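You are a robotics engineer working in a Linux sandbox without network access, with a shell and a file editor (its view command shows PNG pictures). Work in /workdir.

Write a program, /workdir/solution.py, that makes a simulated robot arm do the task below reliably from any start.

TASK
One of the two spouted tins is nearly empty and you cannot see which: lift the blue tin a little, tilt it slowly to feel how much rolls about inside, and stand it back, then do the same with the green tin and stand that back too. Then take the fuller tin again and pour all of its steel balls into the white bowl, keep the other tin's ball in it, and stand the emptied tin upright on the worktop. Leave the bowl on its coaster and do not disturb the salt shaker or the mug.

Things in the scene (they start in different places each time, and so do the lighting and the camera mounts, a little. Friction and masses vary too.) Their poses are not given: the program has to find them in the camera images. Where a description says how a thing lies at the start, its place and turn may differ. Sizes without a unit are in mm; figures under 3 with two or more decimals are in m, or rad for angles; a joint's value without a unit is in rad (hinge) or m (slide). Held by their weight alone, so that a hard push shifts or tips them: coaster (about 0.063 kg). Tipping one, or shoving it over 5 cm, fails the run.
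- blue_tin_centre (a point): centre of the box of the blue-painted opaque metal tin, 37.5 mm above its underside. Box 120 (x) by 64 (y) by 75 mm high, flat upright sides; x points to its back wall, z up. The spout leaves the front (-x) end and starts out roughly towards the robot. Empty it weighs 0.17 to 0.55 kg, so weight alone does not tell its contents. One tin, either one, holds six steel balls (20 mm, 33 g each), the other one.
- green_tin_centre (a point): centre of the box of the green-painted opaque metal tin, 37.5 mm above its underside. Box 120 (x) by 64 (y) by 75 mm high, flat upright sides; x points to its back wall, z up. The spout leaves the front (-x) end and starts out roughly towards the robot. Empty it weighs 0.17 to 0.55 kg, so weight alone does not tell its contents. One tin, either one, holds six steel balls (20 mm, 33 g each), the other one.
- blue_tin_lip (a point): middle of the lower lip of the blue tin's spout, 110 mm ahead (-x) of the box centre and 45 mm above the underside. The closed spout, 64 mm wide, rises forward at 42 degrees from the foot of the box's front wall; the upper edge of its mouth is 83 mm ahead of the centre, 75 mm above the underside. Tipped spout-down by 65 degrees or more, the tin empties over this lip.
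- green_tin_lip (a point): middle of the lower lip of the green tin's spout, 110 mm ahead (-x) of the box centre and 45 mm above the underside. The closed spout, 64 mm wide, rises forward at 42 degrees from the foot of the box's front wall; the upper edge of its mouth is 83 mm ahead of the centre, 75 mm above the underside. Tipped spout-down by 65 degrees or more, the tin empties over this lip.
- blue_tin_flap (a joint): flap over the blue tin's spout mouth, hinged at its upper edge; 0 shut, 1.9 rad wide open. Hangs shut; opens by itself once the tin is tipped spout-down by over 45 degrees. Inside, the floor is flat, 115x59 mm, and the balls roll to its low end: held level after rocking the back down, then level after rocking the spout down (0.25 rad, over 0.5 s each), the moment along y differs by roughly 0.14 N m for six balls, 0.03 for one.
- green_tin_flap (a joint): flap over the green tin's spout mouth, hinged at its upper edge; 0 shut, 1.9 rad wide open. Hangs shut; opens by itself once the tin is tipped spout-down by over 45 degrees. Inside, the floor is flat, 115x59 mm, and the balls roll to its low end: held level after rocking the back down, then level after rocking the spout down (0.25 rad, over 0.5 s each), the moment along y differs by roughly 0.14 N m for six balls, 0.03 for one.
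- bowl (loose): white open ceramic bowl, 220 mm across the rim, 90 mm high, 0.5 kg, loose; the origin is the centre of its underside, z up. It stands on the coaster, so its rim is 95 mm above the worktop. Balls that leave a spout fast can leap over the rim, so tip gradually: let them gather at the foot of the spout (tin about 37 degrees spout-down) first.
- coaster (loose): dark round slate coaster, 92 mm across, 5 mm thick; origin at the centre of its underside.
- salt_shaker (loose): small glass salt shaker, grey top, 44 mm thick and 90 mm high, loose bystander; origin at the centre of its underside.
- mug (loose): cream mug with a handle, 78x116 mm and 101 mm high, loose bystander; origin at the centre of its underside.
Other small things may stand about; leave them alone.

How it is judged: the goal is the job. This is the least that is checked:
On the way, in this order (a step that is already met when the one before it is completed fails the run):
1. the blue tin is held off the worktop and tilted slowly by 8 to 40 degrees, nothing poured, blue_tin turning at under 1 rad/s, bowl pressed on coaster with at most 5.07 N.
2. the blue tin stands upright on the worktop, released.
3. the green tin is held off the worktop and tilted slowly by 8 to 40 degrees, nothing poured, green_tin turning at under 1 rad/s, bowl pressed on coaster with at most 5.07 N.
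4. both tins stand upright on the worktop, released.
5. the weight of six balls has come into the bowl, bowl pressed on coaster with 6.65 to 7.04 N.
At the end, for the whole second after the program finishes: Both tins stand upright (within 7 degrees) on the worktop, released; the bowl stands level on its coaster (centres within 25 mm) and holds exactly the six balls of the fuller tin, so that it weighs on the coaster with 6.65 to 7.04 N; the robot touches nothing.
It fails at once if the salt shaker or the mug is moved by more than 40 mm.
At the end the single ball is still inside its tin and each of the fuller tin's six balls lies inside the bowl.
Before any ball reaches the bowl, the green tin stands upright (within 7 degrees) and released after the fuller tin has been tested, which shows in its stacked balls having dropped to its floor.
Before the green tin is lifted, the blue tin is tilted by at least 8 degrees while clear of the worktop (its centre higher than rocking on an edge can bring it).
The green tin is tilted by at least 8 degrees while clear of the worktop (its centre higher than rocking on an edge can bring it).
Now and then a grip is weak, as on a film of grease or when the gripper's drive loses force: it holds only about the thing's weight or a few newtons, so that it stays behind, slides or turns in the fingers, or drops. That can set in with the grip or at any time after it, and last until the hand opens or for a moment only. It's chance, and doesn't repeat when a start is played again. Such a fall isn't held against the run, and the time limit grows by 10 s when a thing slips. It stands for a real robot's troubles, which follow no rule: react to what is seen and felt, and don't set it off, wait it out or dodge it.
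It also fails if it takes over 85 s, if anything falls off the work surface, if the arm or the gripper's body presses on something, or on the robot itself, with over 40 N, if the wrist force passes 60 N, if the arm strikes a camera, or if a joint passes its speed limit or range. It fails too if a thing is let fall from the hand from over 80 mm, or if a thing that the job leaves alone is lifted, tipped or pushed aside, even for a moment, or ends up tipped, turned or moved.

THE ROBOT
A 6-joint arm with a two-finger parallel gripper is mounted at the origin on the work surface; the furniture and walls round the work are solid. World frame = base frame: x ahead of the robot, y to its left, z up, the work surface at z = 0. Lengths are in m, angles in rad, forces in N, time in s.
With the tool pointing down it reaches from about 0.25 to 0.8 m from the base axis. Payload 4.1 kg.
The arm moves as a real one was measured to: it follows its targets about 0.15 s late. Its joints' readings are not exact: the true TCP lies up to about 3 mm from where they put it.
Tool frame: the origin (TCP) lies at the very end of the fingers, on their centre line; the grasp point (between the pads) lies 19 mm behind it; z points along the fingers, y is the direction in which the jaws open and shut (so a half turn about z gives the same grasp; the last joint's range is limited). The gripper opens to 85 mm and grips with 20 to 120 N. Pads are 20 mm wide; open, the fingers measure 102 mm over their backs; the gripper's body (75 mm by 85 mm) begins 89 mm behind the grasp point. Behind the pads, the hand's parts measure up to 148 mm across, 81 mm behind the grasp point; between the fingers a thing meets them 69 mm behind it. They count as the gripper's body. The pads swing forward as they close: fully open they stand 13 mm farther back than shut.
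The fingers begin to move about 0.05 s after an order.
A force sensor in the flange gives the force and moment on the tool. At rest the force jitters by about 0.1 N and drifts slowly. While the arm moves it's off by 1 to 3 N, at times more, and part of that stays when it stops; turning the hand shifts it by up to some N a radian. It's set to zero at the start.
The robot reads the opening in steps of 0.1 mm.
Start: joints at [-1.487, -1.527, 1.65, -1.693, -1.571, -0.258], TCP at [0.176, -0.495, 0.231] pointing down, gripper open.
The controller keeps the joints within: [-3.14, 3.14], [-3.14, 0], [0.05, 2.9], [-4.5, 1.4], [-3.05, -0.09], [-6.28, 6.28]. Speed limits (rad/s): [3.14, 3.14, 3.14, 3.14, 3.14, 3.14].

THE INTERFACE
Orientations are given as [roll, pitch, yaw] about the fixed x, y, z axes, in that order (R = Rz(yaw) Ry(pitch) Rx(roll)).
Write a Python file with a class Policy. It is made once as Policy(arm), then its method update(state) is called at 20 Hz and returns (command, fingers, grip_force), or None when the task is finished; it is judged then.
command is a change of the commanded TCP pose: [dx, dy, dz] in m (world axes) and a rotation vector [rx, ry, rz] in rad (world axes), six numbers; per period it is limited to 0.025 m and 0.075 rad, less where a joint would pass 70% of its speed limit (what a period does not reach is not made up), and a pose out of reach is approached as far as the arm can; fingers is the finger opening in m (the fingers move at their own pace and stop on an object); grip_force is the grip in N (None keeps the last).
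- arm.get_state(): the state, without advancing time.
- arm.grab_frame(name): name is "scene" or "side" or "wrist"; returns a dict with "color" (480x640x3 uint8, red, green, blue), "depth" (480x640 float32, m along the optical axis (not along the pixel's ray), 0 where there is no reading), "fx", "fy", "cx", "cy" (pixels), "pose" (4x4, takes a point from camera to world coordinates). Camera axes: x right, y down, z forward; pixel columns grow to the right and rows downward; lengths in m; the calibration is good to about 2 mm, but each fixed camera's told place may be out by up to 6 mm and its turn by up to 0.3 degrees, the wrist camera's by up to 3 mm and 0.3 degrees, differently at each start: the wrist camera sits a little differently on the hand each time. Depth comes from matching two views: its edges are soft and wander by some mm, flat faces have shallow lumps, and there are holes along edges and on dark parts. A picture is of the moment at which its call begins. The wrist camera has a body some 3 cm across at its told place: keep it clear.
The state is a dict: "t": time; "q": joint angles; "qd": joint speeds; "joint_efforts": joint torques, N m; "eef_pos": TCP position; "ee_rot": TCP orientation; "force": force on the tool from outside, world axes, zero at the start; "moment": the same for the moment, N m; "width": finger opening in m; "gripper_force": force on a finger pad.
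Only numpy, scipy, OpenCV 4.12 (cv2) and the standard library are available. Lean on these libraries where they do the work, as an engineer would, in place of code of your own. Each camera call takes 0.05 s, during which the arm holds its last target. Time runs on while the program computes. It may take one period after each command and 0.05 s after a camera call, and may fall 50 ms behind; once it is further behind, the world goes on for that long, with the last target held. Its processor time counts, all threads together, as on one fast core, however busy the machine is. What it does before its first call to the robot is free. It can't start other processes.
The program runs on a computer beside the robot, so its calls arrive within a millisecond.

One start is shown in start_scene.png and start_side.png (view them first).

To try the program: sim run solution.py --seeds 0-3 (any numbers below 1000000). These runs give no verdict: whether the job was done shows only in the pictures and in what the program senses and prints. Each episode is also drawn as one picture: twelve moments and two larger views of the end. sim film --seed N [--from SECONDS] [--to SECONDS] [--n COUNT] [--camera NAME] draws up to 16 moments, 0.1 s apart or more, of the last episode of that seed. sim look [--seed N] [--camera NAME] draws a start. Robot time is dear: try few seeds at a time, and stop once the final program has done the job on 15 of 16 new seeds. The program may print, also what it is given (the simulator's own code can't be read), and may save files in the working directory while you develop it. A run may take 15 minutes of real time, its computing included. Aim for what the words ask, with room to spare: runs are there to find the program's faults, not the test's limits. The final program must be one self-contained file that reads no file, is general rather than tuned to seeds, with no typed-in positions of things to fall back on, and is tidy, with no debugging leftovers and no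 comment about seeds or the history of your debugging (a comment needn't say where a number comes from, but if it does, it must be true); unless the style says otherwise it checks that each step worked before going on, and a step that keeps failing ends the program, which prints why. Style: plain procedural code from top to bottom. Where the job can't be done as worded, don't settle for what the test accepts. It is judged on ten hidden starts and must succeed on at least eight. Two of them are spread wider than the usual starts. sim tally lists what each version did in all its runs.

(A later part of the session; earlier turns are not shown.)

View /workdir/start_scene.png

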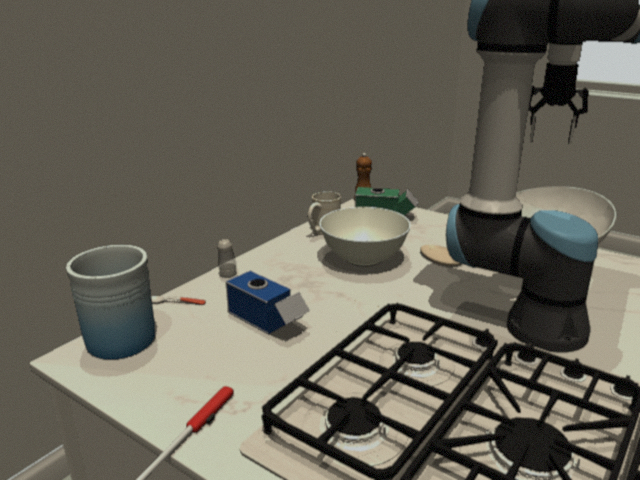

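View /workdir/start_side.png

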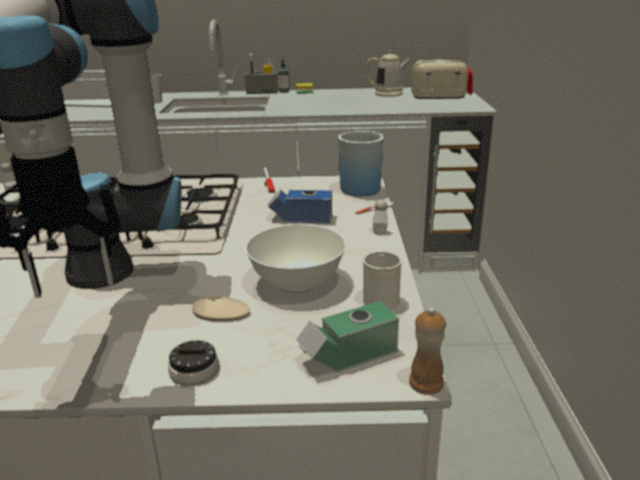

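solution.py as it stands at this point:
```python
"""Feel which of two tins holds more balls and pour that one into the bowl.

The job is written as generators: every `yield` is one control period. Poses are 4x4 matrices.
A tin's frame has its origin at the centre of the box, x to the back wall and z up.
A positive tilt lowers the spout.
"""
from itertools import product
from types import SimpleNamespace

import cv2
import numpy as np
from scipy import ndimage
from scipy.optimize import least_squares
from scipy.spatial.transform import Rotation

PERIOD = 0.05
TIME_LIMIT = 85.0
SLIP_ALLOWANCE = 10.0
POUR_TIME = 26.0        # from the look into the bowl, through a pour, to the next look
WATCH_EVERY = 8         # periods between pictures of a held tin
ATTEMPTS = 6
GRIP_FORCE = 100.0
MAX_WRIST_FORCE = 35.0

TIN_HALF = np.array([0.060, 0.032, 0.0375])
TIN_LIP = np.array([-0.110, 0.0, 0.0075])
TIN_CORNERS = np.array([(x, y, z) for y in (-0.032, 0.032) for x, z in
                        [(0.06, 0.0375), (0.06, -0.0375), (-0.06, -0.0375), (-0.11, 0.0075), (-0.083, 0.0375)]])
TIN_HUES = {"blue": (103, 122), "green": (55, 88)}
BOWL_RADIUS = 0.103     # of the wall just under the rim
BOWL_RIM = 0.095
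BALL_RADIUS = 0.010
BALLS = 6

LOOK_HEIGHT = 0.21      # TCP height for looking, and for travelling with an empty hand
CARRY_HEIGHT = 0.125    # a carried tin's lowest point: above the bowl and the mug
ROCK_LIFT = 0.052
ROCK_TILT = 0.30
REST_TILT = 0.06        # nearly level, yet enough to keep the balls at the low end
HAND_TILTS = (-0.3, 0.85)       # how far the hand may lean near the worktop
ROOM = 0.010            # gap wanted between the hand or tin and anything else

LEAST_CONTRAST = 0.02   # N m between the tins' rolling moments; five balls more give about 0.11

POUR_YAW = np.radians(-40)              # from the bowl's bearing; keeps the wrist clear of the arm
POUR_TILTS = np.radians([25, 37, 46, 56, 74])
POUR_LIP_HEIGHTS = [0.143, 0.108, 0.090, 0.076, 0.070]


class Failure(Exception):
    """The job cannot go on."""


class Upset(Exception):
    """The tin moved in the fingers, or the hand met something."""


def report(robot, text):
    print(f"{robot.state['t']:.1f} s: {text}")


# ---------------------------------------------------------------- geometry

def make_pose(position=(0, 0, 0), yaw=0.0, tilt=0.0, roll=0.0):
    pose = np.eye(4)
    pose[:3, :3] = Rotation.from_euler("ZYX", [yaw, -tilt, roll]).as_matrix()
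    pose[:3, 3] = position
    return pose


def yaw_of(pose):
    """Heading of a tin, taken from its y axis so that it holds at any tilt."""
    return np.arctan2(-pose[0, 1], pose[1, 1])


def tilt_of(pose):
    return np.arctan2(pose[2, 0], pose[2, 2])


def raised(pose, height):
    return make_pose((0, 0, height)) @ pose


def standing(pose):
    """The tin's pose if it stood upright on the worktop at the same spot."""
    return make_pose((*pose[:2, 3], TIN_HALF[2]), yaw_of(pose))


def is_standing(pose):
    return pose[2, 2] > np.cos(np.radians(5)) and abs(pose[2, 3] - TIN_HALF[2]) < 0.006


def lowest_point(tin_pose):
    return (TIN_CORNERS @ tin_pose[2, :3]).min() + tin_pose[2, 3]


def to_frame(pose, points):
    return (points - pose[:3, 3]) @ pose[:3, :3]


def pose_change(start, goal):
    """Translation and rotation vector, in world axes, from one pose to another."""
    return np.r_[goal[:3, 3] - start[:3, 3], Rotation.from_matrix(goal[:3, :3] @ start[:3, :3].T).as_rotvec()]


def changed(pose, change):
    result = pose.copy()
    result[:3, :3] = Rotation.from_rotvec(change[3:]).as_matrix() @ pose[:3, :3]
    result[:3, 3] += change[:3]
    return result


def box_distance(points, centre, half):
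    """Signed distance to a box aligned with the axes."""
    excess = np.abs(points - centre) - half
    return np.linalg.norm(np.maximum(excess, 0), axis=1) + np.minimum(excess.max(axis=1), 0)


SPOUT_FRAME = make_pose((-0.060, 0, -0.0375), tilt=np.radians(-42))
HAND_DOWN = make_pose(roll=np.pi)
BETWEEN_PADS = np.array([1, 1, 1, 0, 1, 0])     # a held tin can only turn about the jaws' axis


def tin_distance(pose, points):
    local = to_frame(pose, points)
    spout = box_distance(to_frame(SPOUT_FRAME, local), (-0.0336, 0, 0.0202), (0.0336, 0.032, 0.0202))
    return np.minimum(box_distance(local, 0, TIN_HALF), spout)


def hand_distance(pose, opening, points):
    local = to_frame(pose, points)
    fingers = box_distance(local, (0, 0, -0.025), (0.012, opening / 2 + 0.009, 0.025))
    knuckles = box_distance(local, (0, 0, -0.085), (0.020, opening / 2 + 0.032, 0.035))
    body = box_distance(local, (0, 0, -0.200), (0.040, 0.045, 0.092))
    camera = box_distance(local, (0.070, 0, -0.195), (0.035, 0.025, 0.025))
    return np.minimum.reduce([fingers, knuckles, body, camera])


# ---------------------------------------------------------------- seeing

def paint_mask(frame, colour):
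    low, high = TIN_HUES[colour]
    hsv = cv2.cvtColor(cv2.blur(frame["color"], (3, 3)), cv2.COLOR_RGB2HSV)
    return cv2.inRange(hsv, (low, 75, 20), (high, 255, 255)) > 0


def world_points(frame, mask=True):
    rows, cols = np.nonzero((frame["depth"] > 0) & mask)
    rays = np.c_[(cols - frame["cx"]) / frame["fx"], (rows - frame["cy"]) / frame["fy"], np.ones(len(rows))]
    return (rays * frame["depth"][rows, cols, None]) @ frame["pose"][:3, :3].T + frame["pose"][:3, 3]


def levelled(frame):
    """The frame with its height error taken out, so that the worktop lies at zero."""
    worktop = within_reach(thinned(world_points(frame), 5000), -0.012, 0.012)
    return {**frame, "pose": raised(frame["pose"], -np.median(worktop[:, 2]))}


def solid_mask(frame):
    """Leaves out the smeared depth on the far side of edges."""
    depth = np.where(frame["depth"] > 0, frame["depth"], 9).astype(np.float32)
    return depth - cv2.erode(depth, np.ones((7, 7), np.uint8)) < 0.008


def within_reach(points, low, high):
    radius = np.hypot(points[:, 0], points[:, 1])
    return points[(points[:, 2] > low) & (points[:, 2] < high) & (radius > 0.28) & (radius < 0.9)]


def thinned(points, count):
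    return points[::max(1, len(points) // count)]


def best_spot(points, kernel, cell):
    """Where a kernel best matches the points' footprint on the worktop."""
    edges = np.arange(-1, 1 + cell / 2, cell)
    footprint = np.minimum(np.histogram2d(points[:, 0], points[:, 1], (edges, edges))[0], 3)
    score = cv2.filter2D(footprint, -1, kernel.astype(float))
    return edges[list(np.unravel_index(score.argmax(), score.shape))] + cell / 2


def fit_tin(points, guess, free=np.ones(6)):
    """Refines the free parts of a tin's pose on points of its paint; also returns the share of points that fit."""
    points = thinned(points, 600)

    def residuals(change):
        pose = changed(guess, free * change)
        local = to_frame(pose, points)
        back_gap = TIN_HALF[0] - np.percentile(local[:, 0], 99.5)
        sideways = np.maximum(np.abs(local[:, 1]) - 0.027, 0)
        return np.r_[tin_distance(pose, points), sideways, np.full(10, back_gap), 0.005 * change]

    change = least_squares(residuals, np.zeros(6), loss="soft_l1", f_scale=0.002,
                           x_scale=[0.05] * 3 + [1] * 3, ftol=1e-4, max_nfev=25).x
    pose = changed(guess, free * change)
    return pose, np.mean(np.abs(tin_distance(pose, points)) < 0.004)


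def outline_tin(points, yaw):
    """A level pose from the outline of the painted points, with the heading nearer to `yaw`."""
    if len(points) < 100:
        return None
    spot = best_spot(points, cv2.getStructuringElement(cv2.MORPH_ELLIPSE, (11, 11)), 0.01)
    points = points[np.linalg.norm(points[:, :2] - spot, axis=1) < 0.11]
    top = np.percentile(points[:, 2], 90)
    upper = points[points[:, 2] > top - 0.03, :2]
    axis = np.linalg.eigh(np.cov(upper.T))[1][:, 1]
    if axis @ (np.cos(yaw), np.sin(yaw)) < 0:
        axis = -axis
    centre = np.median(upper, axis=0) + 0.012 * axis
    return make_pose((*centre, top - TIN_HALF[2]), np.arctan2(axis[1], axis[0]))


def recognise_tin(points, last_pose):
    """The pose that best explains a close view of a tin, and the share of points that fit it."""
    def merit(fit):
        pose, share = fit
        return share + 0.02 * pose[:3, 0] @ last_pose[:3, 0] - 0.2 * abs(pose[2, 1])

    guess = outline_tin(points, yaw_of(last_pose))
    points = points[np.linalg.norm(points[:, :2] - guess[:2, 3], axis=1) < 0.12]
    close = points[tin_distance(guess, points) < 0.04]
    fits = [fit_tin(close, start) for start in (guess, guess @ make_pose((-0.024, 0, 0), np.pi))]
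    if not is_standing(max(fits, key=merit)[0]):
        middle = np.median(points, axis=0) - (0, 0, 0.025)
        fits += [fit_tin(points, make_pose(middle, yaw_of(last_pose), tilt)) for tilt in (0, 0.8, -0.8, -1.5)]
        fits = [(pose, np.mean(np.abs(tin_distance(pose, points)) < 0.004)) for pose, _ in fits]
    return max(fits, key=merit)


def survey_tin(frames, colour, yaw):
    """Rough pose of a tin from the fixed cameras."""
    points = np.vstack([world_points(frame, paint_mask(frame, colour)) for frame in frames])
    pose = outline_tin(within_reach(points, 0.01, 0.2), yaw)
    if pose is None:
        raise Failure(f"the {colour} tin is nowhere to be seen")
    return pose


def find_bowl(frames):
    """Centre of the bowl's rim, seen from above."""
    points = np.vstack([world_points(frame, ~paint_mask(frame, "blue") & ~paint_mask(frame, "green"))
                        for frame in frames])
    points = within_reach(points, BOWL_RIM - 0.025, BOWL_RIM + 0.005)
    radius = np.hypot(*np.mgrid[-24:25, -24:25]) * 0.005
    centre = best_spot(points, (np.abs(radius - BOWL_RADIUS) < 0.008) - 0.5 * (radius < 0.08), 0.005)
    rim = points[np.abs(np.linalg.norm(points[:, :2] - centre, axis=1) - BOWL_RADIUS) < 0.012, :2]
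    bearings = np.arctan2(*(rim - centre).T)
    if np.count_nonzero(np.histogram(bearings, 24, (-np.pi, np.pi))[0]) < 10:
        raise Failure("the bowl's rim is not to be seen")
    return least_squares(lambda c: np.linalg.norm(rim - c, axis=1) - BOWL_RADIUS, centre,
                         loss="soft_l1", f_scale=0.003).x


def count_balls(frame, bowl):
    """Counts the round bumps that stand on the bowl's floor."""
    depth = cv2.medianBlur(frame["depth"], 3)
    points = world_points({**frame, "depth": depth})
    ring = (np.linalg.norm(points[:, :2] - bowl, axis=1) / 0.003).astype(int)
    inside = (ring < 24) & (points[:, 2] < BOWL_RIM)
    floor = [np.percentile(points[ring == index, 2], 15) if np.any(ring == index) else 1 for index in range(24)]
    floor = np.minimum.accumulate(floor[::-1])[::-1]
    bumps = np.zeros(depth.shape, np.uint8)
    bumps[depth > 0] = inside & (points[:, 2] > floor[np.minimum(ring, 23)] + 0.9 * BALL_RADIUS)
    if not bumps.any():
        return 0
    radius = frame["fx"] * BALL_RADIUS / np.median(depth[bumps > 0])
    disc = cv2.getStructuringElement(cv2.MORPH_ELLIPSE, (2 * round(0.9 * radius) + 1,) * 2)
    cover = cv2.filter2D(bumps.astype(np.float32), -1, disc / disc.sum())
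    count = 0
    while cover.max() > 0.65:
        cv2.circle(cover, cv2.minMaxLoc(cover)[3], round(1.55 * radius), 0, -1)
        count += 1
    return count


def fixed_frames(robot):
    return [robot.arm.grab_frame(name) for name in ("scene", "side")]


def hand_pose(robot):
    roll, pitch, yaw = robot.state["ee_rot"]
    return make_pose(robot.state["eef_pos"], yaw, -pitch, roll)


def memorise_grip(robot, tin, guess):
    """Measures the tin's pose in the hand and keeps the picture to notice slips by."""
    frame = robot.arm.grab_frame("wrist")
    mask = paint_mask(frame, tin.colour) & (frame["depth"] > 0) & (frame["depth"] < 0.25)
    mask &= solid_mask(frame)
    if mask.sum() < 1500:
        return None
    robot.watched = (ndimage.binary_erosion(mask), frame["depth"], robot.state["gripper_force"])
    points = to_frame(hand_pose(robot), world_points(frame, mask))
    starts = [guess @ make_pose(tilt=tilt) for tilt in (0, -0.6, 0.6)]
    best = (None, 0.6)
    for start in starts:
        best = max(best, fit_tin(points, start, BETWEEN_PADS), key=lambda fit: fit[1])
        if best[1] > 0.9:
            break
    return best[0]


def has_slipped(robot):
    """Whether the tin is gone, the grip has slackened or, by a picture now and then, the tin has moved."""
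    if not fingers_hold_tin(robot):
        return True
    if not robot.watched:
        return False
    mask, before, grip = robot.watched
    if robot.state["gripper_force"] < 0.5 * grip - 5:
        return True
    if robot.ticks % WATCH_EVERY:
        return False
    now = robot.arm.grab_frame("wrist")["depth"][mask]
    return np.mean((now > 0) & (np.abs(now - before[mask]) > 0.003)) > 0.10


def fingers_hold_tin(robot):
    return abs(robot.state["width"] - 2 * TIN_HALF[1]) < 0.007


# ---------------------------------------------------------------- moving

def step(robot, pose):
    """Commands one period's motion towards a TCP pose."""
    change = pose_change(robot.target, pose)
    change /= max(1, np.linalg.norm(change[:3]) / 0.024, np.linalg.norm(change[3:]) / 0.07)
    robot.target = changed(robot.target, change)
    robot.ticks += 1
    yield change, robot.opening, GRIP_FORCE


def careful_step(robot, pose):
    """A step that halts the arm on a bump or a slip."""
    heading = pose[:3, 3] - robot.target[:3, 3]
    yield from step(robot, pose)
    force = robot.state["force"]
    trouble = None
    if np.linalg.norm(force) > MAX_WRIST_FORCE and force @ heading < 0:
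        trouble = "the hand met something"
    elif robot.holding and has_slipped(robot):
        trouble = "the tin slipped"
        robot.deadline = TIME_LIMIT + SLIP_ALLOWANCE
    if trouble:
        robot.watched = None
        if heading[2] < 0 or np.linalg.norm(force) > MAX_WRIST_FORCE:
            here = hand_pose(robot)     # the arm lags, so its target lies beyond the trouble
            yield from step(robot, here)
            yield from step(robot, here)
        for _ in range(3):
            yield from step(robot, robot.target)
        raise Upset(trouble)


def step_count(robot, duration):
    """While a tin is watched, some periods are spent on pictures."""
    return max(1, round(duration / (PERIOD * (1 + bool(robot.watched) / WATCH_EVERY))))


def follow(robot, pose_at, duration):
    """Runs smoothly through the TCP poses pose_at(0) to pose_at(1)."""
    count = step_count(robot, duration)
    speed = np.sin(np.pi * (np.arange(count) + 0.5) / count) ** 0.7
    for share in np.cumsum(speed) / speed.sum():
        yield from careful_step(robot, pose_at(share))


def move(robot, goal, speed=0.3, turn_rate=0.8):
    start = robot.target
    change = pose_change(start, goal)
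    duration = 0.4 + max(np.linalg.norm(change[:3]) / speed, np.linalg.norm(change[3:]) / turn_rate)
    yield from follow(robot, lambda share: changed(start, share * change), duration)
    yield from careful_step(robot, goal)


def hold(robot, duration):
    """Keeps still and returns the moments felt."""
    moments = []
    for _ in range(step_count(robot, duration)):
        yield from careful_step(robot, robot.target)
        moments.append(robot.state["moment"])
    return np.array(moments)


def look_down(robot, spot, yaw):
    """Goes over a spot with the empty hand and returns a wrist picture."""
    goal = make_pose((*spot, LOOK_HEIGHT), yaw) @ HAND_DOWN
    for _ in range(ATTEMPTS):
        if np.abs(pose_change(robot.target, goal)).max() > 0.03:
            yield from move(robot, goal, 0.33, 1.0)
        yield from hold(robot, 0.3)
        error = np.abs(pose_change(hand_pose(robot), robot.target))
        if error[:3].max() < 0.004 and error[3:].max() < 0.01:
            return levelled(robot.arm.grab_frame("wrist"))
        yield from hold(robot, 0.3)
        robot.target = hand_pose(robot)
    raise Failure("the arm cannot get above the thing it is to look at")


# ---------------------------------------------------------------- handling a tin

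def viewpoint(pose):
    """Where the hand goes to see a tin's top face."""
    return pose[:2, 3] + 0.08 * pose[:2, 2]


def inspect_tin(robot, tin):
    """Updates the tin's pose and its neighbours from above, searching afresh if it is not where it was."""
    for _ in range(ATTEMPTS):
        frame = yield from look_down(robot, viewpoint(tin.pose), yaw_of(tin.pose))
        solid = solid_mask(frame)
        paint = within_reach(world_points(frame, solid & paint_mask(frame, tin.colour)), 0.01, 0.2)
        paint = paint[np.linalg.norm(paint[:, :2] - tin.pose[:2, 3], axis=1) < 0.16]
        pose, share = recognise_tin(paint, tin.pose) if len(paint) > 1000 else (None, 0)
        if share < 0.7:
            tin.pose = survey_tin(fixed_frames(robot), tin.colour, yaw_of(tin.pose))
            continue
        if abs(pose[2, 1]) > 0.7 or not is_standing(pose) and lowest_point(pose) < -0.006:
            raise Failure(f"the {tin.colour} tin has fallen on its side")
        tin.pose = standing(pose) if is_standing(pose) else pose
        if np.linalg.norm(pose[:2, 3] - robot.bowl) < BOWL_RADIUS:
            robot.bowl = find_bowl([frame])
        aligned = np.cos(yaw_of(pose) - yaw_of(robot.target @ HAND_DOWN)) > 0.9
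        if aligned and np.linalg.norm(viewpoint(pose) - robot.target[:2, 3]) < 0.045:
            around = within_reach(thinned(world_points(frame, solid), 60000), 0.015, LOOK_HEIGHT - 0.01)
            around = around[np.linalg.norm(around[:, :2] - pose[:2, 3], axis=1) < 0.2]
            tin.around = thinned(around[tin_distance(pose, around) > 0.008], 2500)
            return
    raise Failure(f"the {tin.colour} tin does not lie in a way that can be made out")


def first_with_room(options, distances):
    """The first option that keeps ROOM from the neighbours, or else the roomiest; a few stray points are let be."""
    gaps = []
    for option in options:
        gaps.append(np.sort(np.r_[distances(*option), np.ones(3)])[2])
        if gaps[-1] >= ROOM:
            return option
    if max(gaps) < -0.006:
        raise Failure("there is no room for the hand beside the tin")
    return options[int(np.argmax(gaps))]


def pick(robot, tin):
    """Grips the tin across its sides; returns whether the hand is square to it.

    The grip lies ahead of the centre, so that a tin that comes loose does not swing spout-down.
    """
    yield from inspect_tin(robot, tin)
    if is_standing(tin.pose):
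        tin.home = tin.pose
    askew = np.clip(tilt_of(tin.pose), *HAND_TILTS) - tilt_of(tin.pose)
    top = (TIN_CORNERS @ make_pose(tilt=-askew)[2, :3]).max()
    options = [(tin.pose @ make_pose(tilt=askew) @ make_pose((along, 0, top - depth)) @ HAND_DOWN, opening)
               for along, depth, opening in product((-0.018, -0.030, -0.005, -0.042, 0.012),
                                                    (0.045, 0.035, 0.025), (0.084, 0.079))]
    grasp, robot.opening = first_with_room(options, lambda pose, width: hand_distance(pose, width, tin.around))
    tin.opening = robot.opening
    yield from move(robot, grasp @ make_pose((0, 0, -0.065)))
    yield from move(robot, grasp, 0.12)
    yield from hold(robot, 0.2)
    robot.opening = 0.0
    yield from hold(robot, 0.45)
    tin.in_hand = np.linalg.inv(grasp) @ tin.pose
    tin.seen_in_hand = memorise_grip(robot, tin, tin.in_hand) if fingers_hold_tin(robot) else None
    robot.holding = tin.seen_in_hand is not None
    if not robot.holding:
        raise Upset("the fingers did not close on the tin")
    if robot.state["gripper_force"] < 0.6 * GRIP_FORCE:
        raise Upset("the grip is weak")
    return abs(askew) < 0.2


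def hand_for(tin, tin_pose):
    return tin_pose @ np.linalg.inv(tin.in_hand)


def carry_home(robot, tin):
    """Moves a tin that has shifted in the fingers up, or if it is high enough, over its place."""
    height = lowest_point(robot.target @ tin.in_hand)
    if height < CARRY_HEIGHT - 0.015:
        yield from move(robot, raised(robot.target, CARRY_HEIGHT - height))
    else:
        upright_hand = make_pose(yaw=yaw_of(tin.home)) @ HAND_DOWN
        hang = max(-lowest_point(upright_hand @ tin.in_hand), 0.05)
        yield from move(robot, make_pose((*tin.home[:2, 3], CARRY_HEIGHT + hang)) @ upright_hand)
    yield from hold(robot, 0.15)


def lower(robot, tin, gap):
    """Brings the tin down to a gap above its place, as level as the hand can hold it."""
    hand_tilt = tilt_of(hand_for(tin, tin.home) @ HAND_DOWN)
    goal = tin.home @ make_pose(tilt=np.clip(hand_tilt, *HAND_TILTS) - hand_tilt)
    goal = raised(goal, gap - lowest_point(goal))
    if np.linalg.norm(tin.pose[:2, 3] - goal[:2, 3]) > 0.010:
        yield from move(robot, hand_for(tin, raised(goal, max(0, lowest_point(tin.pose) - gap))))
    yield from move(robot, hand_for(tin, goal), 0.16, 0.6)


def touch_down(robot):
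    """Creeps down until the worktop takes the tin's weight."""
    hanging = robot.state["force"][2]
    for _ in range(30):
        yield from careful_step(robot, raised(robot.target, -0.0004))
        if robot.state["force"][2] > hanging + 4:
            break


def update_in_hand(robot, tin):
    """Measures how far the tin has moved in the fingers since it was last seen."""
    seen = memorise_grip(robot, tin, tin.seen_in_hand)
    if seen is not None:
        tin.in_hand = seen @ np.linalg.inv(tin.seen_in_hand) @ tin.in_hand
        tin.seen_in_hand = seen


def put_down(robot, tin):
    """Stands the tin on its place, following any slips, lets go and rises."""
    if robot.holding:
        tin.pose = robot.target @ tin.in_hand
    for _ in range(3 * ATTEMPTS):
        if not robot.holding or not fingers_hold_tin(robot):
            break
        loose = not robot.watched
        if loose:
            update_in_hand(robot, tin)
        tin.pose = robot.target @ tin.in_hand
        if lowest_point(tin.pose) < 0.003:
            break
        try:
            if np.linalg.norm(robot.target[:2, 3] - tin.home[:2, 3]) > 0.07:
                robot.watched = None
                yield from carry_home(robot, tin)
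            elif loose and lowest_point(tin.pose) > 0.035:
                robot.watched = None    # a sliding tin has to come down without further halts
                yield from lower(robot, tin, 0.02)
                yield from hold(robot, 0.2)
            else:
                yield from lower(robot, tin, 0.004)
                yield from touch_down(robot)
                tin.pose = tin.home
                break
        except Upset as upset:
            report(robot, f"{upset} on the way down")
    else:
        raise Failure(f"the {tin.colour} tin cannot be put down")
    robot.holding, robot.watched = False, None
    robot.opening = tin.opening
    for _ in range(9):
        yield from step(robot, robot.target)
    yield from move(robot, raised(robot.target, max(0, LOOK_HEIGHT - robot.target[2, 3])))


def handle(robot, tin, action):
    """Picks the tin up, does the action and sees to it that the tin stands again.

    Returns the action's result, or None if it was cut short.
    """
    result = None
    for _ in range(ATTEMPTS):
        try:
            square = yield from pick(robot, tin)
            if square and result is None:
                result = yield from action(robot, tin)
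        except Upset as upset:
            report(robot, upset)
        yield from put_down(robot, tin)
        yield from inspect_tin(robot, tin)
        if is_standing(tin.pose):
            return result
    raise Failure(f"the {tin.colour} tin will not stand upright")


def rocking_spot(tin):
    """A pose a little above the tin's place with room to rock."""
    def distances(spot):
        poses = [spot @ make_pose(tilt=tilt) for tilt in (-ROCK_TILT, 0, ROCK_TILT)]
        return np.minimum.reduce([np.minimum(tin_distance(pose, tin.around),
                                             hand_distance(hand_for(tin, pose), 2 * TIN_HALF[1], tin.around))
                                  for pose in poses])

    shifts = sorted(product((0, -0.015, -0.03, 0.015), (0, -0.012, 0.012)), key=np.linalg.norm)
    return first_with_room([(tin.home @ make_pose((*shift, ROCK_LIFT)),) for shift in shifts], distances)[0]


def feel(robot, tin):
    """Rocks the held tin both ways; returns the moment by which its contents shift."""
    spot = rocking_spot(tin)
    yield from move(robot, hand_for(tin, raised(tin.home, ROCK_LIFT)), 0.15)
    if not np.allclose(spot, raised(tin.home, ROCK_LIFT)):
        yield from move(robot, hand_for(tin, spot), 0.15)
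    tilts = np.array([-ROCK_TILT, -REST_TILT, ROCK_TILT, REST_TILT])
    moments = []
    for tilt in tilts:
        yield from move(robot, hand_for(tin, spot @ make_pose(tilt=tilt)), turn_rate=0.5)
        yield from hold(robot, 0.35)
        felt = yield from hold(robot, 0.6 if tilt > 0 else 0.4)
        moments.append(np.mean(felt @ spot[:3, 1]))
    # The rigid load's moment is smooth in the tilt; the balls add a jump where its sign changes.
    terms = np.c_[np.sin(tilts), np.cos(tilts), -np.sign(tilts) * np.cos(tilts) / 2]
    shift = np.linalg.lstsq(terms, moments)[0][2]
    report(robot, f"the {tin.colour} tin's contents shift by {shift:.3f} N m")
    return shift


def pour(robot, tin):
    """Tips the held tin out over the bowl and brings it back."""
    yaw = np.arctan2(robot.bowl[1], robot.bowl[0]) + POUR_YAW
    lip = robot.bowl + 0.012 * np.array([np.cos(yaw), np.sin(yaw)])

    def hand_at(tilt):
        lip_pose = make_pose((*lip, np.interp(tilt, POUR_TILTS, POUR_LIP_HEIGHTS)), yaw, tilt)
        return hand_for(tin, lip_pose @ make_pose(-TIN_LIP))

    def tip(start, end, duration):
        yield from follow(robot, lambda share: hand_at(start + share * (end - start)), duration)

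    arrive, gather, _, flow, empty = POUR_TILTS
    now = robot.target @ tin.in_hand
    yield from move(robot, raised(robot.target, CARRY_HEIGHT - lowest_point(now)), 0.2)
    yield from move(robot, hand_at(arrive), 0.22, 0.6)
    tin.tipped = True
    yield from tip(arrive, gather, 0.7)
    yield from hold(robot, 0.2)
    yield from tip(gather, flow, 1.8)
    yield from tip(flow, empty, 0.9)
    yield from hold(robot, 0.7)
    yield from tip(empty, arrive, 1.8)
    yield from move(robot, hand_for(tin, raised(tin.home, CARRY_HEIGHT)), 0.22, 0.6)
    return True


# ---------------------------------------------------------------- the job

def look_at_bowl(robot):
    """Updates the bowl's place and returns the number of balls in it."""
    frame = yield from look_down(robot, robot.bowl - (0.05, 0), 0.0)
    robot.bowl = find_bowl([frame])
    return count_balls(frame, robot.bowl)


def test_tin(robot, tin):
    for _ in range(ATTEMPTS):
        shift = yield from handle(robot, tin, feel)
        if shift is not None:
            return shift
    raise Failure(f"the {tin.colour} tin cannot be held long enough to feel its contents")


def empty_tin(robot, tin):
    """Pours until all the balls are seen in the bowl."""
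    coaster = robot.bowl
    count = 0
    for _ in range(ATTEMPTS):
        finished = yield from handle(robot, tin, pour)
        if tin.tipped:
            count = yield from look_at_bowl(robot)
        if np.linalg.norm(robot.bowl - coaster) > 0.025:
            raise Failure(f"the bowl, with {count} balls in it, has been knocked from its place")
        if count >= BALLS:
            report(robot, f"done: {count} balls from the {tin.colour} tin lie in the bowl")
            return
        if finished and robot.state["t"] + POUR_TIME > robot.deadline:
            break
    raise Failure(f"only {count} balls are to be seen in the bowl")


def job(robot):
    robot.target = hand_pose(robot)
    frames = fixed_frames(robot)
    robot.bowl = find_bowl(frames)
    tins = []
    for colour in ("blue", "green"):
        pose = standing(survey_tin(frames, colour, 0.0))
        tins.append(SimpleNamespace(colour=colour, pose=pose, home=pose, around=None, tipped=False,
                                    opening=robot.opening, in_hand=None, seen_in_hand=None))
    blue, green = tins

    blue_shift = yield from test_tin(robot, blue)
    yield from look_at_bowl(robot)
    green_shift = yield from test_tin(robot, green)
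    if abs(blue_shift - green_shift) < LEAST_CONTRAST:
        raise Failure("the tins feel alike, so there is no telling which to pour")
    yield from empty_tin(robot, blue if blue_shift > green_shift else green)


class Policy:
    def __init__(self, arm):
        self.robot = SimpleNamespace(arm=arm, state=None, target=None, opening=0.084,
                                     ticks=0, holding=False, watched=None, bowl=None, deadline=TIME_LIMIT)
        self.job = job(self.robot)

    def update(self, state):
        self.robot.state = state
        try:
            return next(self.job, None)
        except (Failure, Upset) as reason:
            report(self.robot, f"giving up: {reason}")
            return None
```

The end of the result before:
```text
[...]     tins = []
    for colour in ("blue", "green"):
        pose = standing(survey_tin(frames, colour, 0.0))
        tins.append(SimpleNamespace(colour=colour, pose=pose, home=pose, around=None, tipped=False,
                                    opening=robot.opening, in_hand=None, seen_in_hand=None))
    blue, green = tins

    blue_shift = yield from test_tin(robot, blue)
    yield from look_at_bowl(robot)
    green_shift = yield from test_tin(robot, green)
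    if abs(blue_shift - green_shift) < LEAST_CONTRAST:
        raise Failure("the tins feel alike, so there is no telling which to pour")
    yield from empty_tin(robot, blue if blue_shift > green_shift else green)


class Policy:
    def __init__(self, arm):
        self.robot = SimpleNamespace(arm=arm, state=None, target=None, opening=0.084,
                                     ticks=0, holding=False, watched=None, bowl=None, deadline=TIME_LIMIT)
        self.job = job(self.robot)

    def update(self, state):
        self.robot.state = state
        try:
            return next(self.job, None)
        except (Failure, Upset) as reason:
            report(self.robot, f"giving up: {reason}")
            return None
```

```bash
cd /workdir; python3 - <<'E'
s=open('solution.py').read()
def rep(a,b):
    global s
    assert a in s,a
    s=s.replace(a,b)
def block(a,b,new):
    global s
    i=s.index(a);j=s.index(b,i);s=s[:i]+new+s[j:]
block("def rocking_spot","def feel",'''def loaded_distances(tin, hand_poses):
    """How near each neighbouring point comes to the hand or the tin it holds, over some poses."""
    return np.minimum.reduce([np.minimum(tin_distance(pose @ tin.in_hand, tin.around),
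                                         hand_distance(pose, 2 * TIN_HALF[1], tin.around))
                              for pose in hand_poses])


def rocking_spot(tin):
    """A pose a little above the tin's place with room to rock."""
    def distances(spot):
        return loaded_distances(tin, [hand_for(tin, spot @ make_pose(tilt=tilt))
                                      for tilt in (-ROCK_TILT, 0, ROCK_TILT)])

    shifts = sorted(product((0, -0.015, -0.03, 0.015), (0, -0.012, 0.012)), key=np.linalg.norm)
    return first_with_room([(tin.home @ make_pose((*shift, ROCK_LIFT)),) for shift in shifts], distances)[0]


def carrying_height(tin, goal):
    """How high to lift the tin from its place so that the straight way to a hand pose is free."""
    def distances(height):
        start = hand_for(tin, raised(tin.home, height))
        change = pose_change(start, goal)
        return loaded_distances(tin, [changed(start, share * change) for share in np.linspace(0, 0.6, 7)])

    return first_with_room([(CARRY_HEIGHT + extra,) for extra in (0, 0.05, 0.1)], distances)[0]


''')
rep('''    now = robot.target @ tin.in_hand
    yield from move(robot, raised(robot.target, CARRY_HEIGHT - lowest_point(now)), 0.2)
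''','''    height = carrying_height(tin, hand_at(arrive))
    yield from move(robot, raised(robot.target, height - lowest_point(robot.target @ tin.in_hand)), 0.2)
''')
rep("hand_for(tin, raised(tin.home, CARRY_HEIGHT)), 0.22","hand_for(tin, raised(tin.home, height)), 0.22")
rep("tin.home[:2, 3]) > 0.07:","tin.home[:2, 3]) > 0.08:")
rep('''    """Tips the held tin out over the bowl and brings it back."""''','''    """Tips the held tin out over the bowl, brings it back and returns True."""''')
rep("there is no room for the hand beside the tin","there is no room to handle the tin between its neighbours")
rep('''def test_tin(robot, tin):
''','''def test_tin(robot, tin):
    """The moment by which the tin's contents shift."""
''')
rep('''def memorise_grip(robot, tin, guess):
    """Measures the tin's pose in the hand and keeps the picture to notice slips by."""''','''def memorise_grip(robot, tin, guess):
    """The tin's pose in the hand, or None; keeps the picture to notice slips by."""''')
open('solution.py','w').write(s)
E
python3 -m pyflakes solution.py 2>/dev/null; time sim run solution.py --seeds 100-107
```

```text
seed 100: ran (57.25 s, 0.05 s of it while the program computed)
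  peaks (forces smoothed over 0.04 s; joint_speed as a share of its limit): {'wrist_N': 15.62, 'joint_speed': 0.45}
  printed:
    14.2 s: the blue tin's contents shift by 0.148 N m
    31.5 s: the green tin's contents shift by 0.031 N m
    55.9 s: done: 6 balls from the blue tin lie in the bowl
seed 101: ran (55.01 s, 0.06 s of it while the program computed)
  peaks (forces smoothed over 0.04 s; joint_speed as a share of its limit): {'wrist_N': 15.2, 'joint_speed': 0.48}
  printed:
    13.4 s: the blue tin's contents shift by 0.019 N m
    30.9 s: the green tin's contents shift by 0.134 N m
    53.6 s: done: 6 balls from the green tin lie in the bowl
seed 102: ran (55.7 s, 0.1 s of it while the program computed)
  peaks (forces smoothed over 0.04 s; joint_speed as a share of its limit): {'wrist_N': 16.53, 'joint_speed': 0.5}
  printed:
    14.6 s: the blue tin's contents shift by 0.032 N m
    31.9 s: the green tin's contents shift by 0.137 N m
    54.3 s: done: 6 balls from the green tin lie in the bowl
seed 103: ran (90.13 s, 0.12 s of it while the program computed)
  peaks (forces smoothed over 0.04 s; joint_speed as a share of its limit): {'wrist_N': 17.47, 'joint_speed': 0.44}
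  printed:
    4.8 s: the tin slipped
    17.9 s: the blue tin's contents shift by 0.165 N m
    35.5 s: the green tin's contents shift by -0.003 N m
    47.9 s: the tin slipped
    61.5 s: the tin slipped
    88.7 s: done: 6 balls from the blue tin lie in the bowl
seed 104: ran (63.01 s, 0.11 s of it while the program computed)
  peaks (forces smoothed over 0.04 s; joint_speed as a share of its limit): {'wrist_N': 15.62, 'joint_speed': 0.45}
  printed:
    14.2 s: the blue tin's contents shift by 0.163 N m
    23.6 s: the tin slipped
    36.7 s: the green tin's contents shift by 0.048 N m
    61.6 s: done: 6 balls from the blue tin lie in the bowl
seed 105: ran (56.33 s, 0.23 s of it while the program computed)
  peaks (forces smoothed over 0.04 s; joint_speed as a share of its limit): {'wrist_N': 13.46, 'joint_speed': 0.45}
  printed:
    14.8 s: the blue tin's contents shift by 0.039 N m
    32.5 s: the green tin's contents shift by 0.152 N m
    54.9 s: done: 6 balls from the green tin lie in the bowl
seed 106: ran (45.65 s, 0.05 s of it while the program computed)
  peaks (forces smoothed over 0.04 s; joint_speed as a share of its limit): {'wrist_N': 12.43, 'joint_speed': 0.4}
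  printed:
    4.8 s: the tin slipped
    17.9 s: the blue tin's contents shift by 0.044 N m
    44.3 s: giving up: the green tin does not lie in a way that can be made out
seed 107: ran (69.1 s, 0.15 s of it while the program computed)
  peaks (forces smoothed over 0.04 s; joint_speed as a share of its limit): {'wrist_N': 16.02, 'joint_speed': 0.48}
  printed:
    14.2 s: the blue tin's contents shift by 0.155 N m
    27.9 s: the tin slipped
    43.5 s: the green tin's contents shift by 0.055 N m
    67.7 s: done: 6 balls from the blue tin lie in the bowl
seed 100 drawn, picture: /workdir/pics/film_53_100.png
seed 101 drawn, picture: /workdir/pics/film_53_101.png
seed 102 drawn, picture: /workdir/pics/film_53_102.png
seed 103 drawn, picture: /workdir/pics/film_53_103.png
seed 104 drawn, picture: /workdir/pics/film_53_104.png
seed 105 drawn, picture: /workdir/pics/film_53_105.png
seed 106 drawn, picture: /workdir/pics/film_53_106.png
seed 107 drawn, picture: /workdir/pics/film_53_107.png
8 run

real	5m15.363s
user	0m0.045s
sys	0m0.008s
```

View /workdir/pics/film_53_106.png

View /workdir/pics/film_53_103.png

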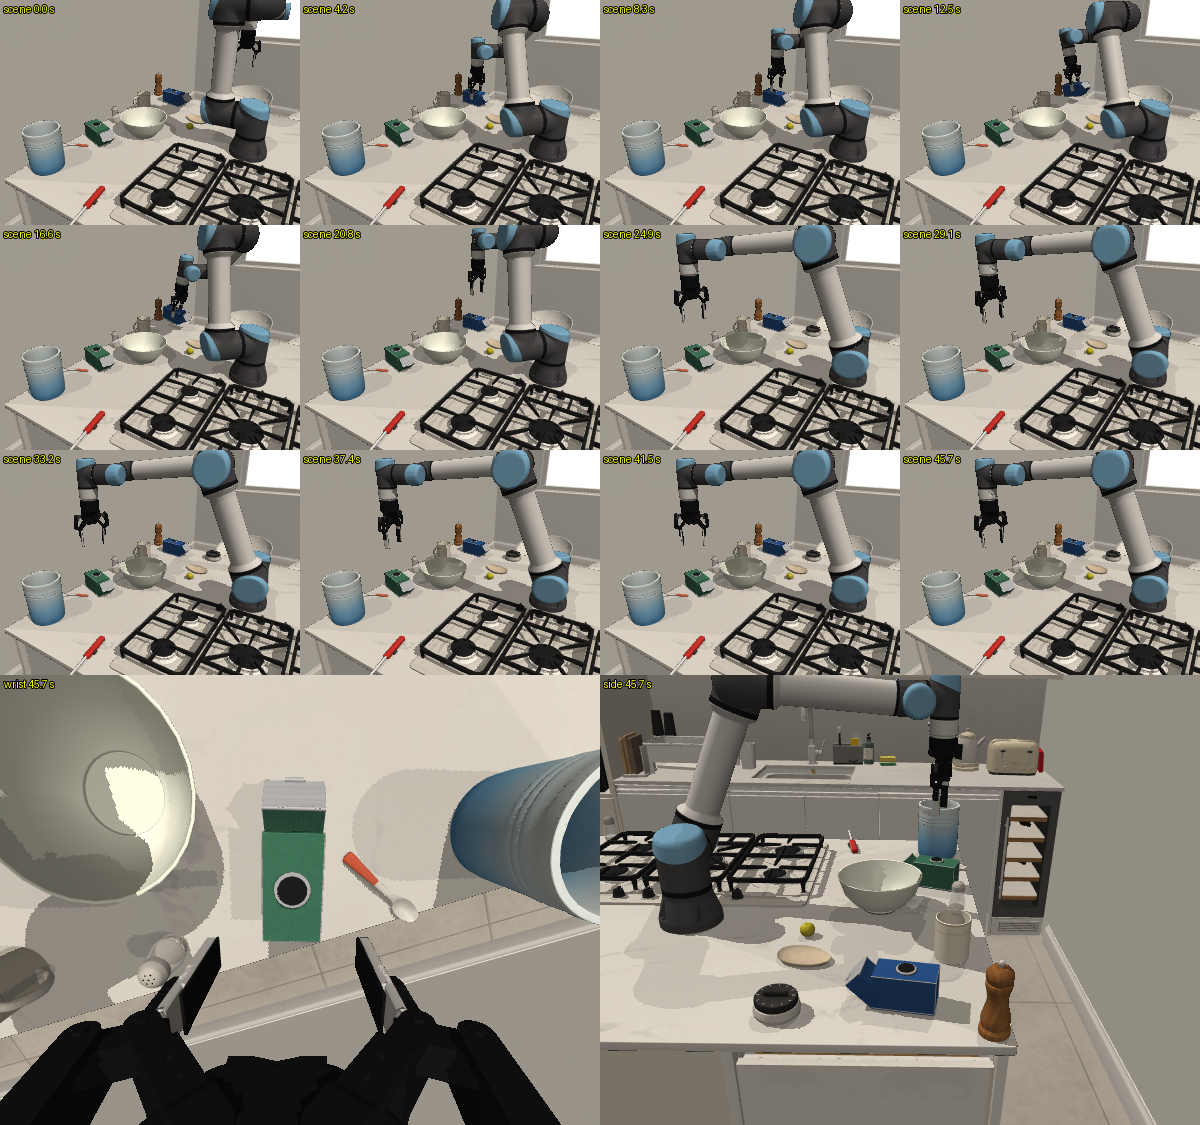

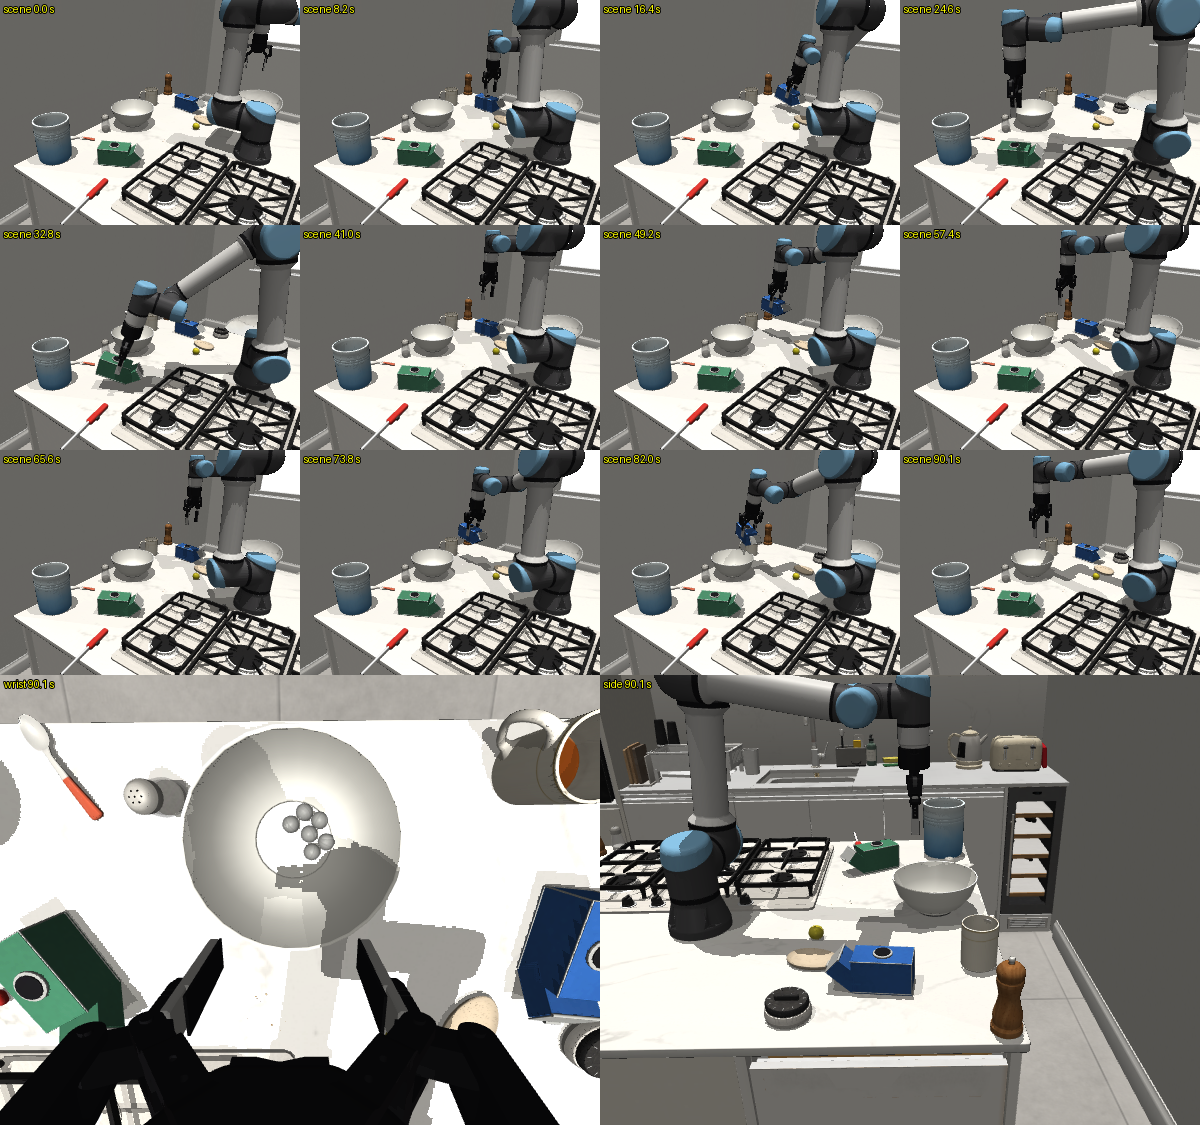

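```bash
cd /workdir; (cat solution.py; cat <<'E'
import pickle
def job(robot):
    robot.target = hand_pose(robot)
    frames = fixed_frames(robot)
    pose = standing(survey_tin(frames, 'green', 0.0))
    f = yield from look_down(robot, viewpoint(pose), yaw_of(pose))
    pickle.dump((f,pose),open('/workdir/d/g106.pkl','wb'))
E
) > dbg.py; sim run dbg.py --seeds 106; cat > t6.py <<'E'
from solution import *
import pickle,glob
np.set_printoptions(precision=3,suppress=True)
f,pose=pickle.load(open('d/g106.pkl','rb'))
m=paint_mask(f,'green');so=solid_mask(f)
hsv=cv2.cvtColor(cv2.blur(f['color'],(3,3)),cv2.COLOR_RGB2HSV)
c=lambda a:cv2.resize(a[140:380,220:420],(500,600),interpolation=0)
g=lambda a:cv2.cvtColor(a,cv2.COLOR_GRAY2BGR)
cv2.imwrite('m.png',np.hstack([c(f['color'][...,::-1]),c(g((m*120+(m&so)*135).astype('u1'))),c(cv2.applyColorMap(hsv[...,1].copy(),cv2.COLORMAP_TURBO))]))
print(hsv[190:340:10,310])
P=within_reach(world_points(f,m&so),.01,.2);gu=outline_tin(P,yaw_of(pose))
for s in (gu,gu@make_pose((-.024,0,0),np.pi)):
    T,sh=fit_tin(P,s);print(T[:3,3],yaw_of(T),tilt_of(T),sh)
E
python3 t6.py
```

View /workdir/m.png

```text
seed 106: ran (4.8 s)
  peaks (forces smoothed over 0.04 s; joint_speed as a share of its limit): {'wrist_N': 0.77, 'joint_speed': 0.33}
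seed 106 drawn, picture: /workdir/pics/film_54_106.png
1 run
[[ 73 110 100]
 [ 73 111  99]
 [ 73 112 100]
 [ 60   2 144]
 [ 50  18  43]
 [ 60  22  47]
 [ 45  19  53]
 [ 71  83 107]
 [ 70  72 113]
 [ 72  76 111]
 [ 73  89 109]
 [ 69  69  78]
 [ 71  61  71]
 [150   2 157]
 [ 17  18 198]]
[0.651 0.236 0.038] -0.34004728013957974 -0.014660534514604192 0.9198113207547169
[0.624 0.245 0.037] 2.8161193048639976 -0.005938554623697336 1.0
```

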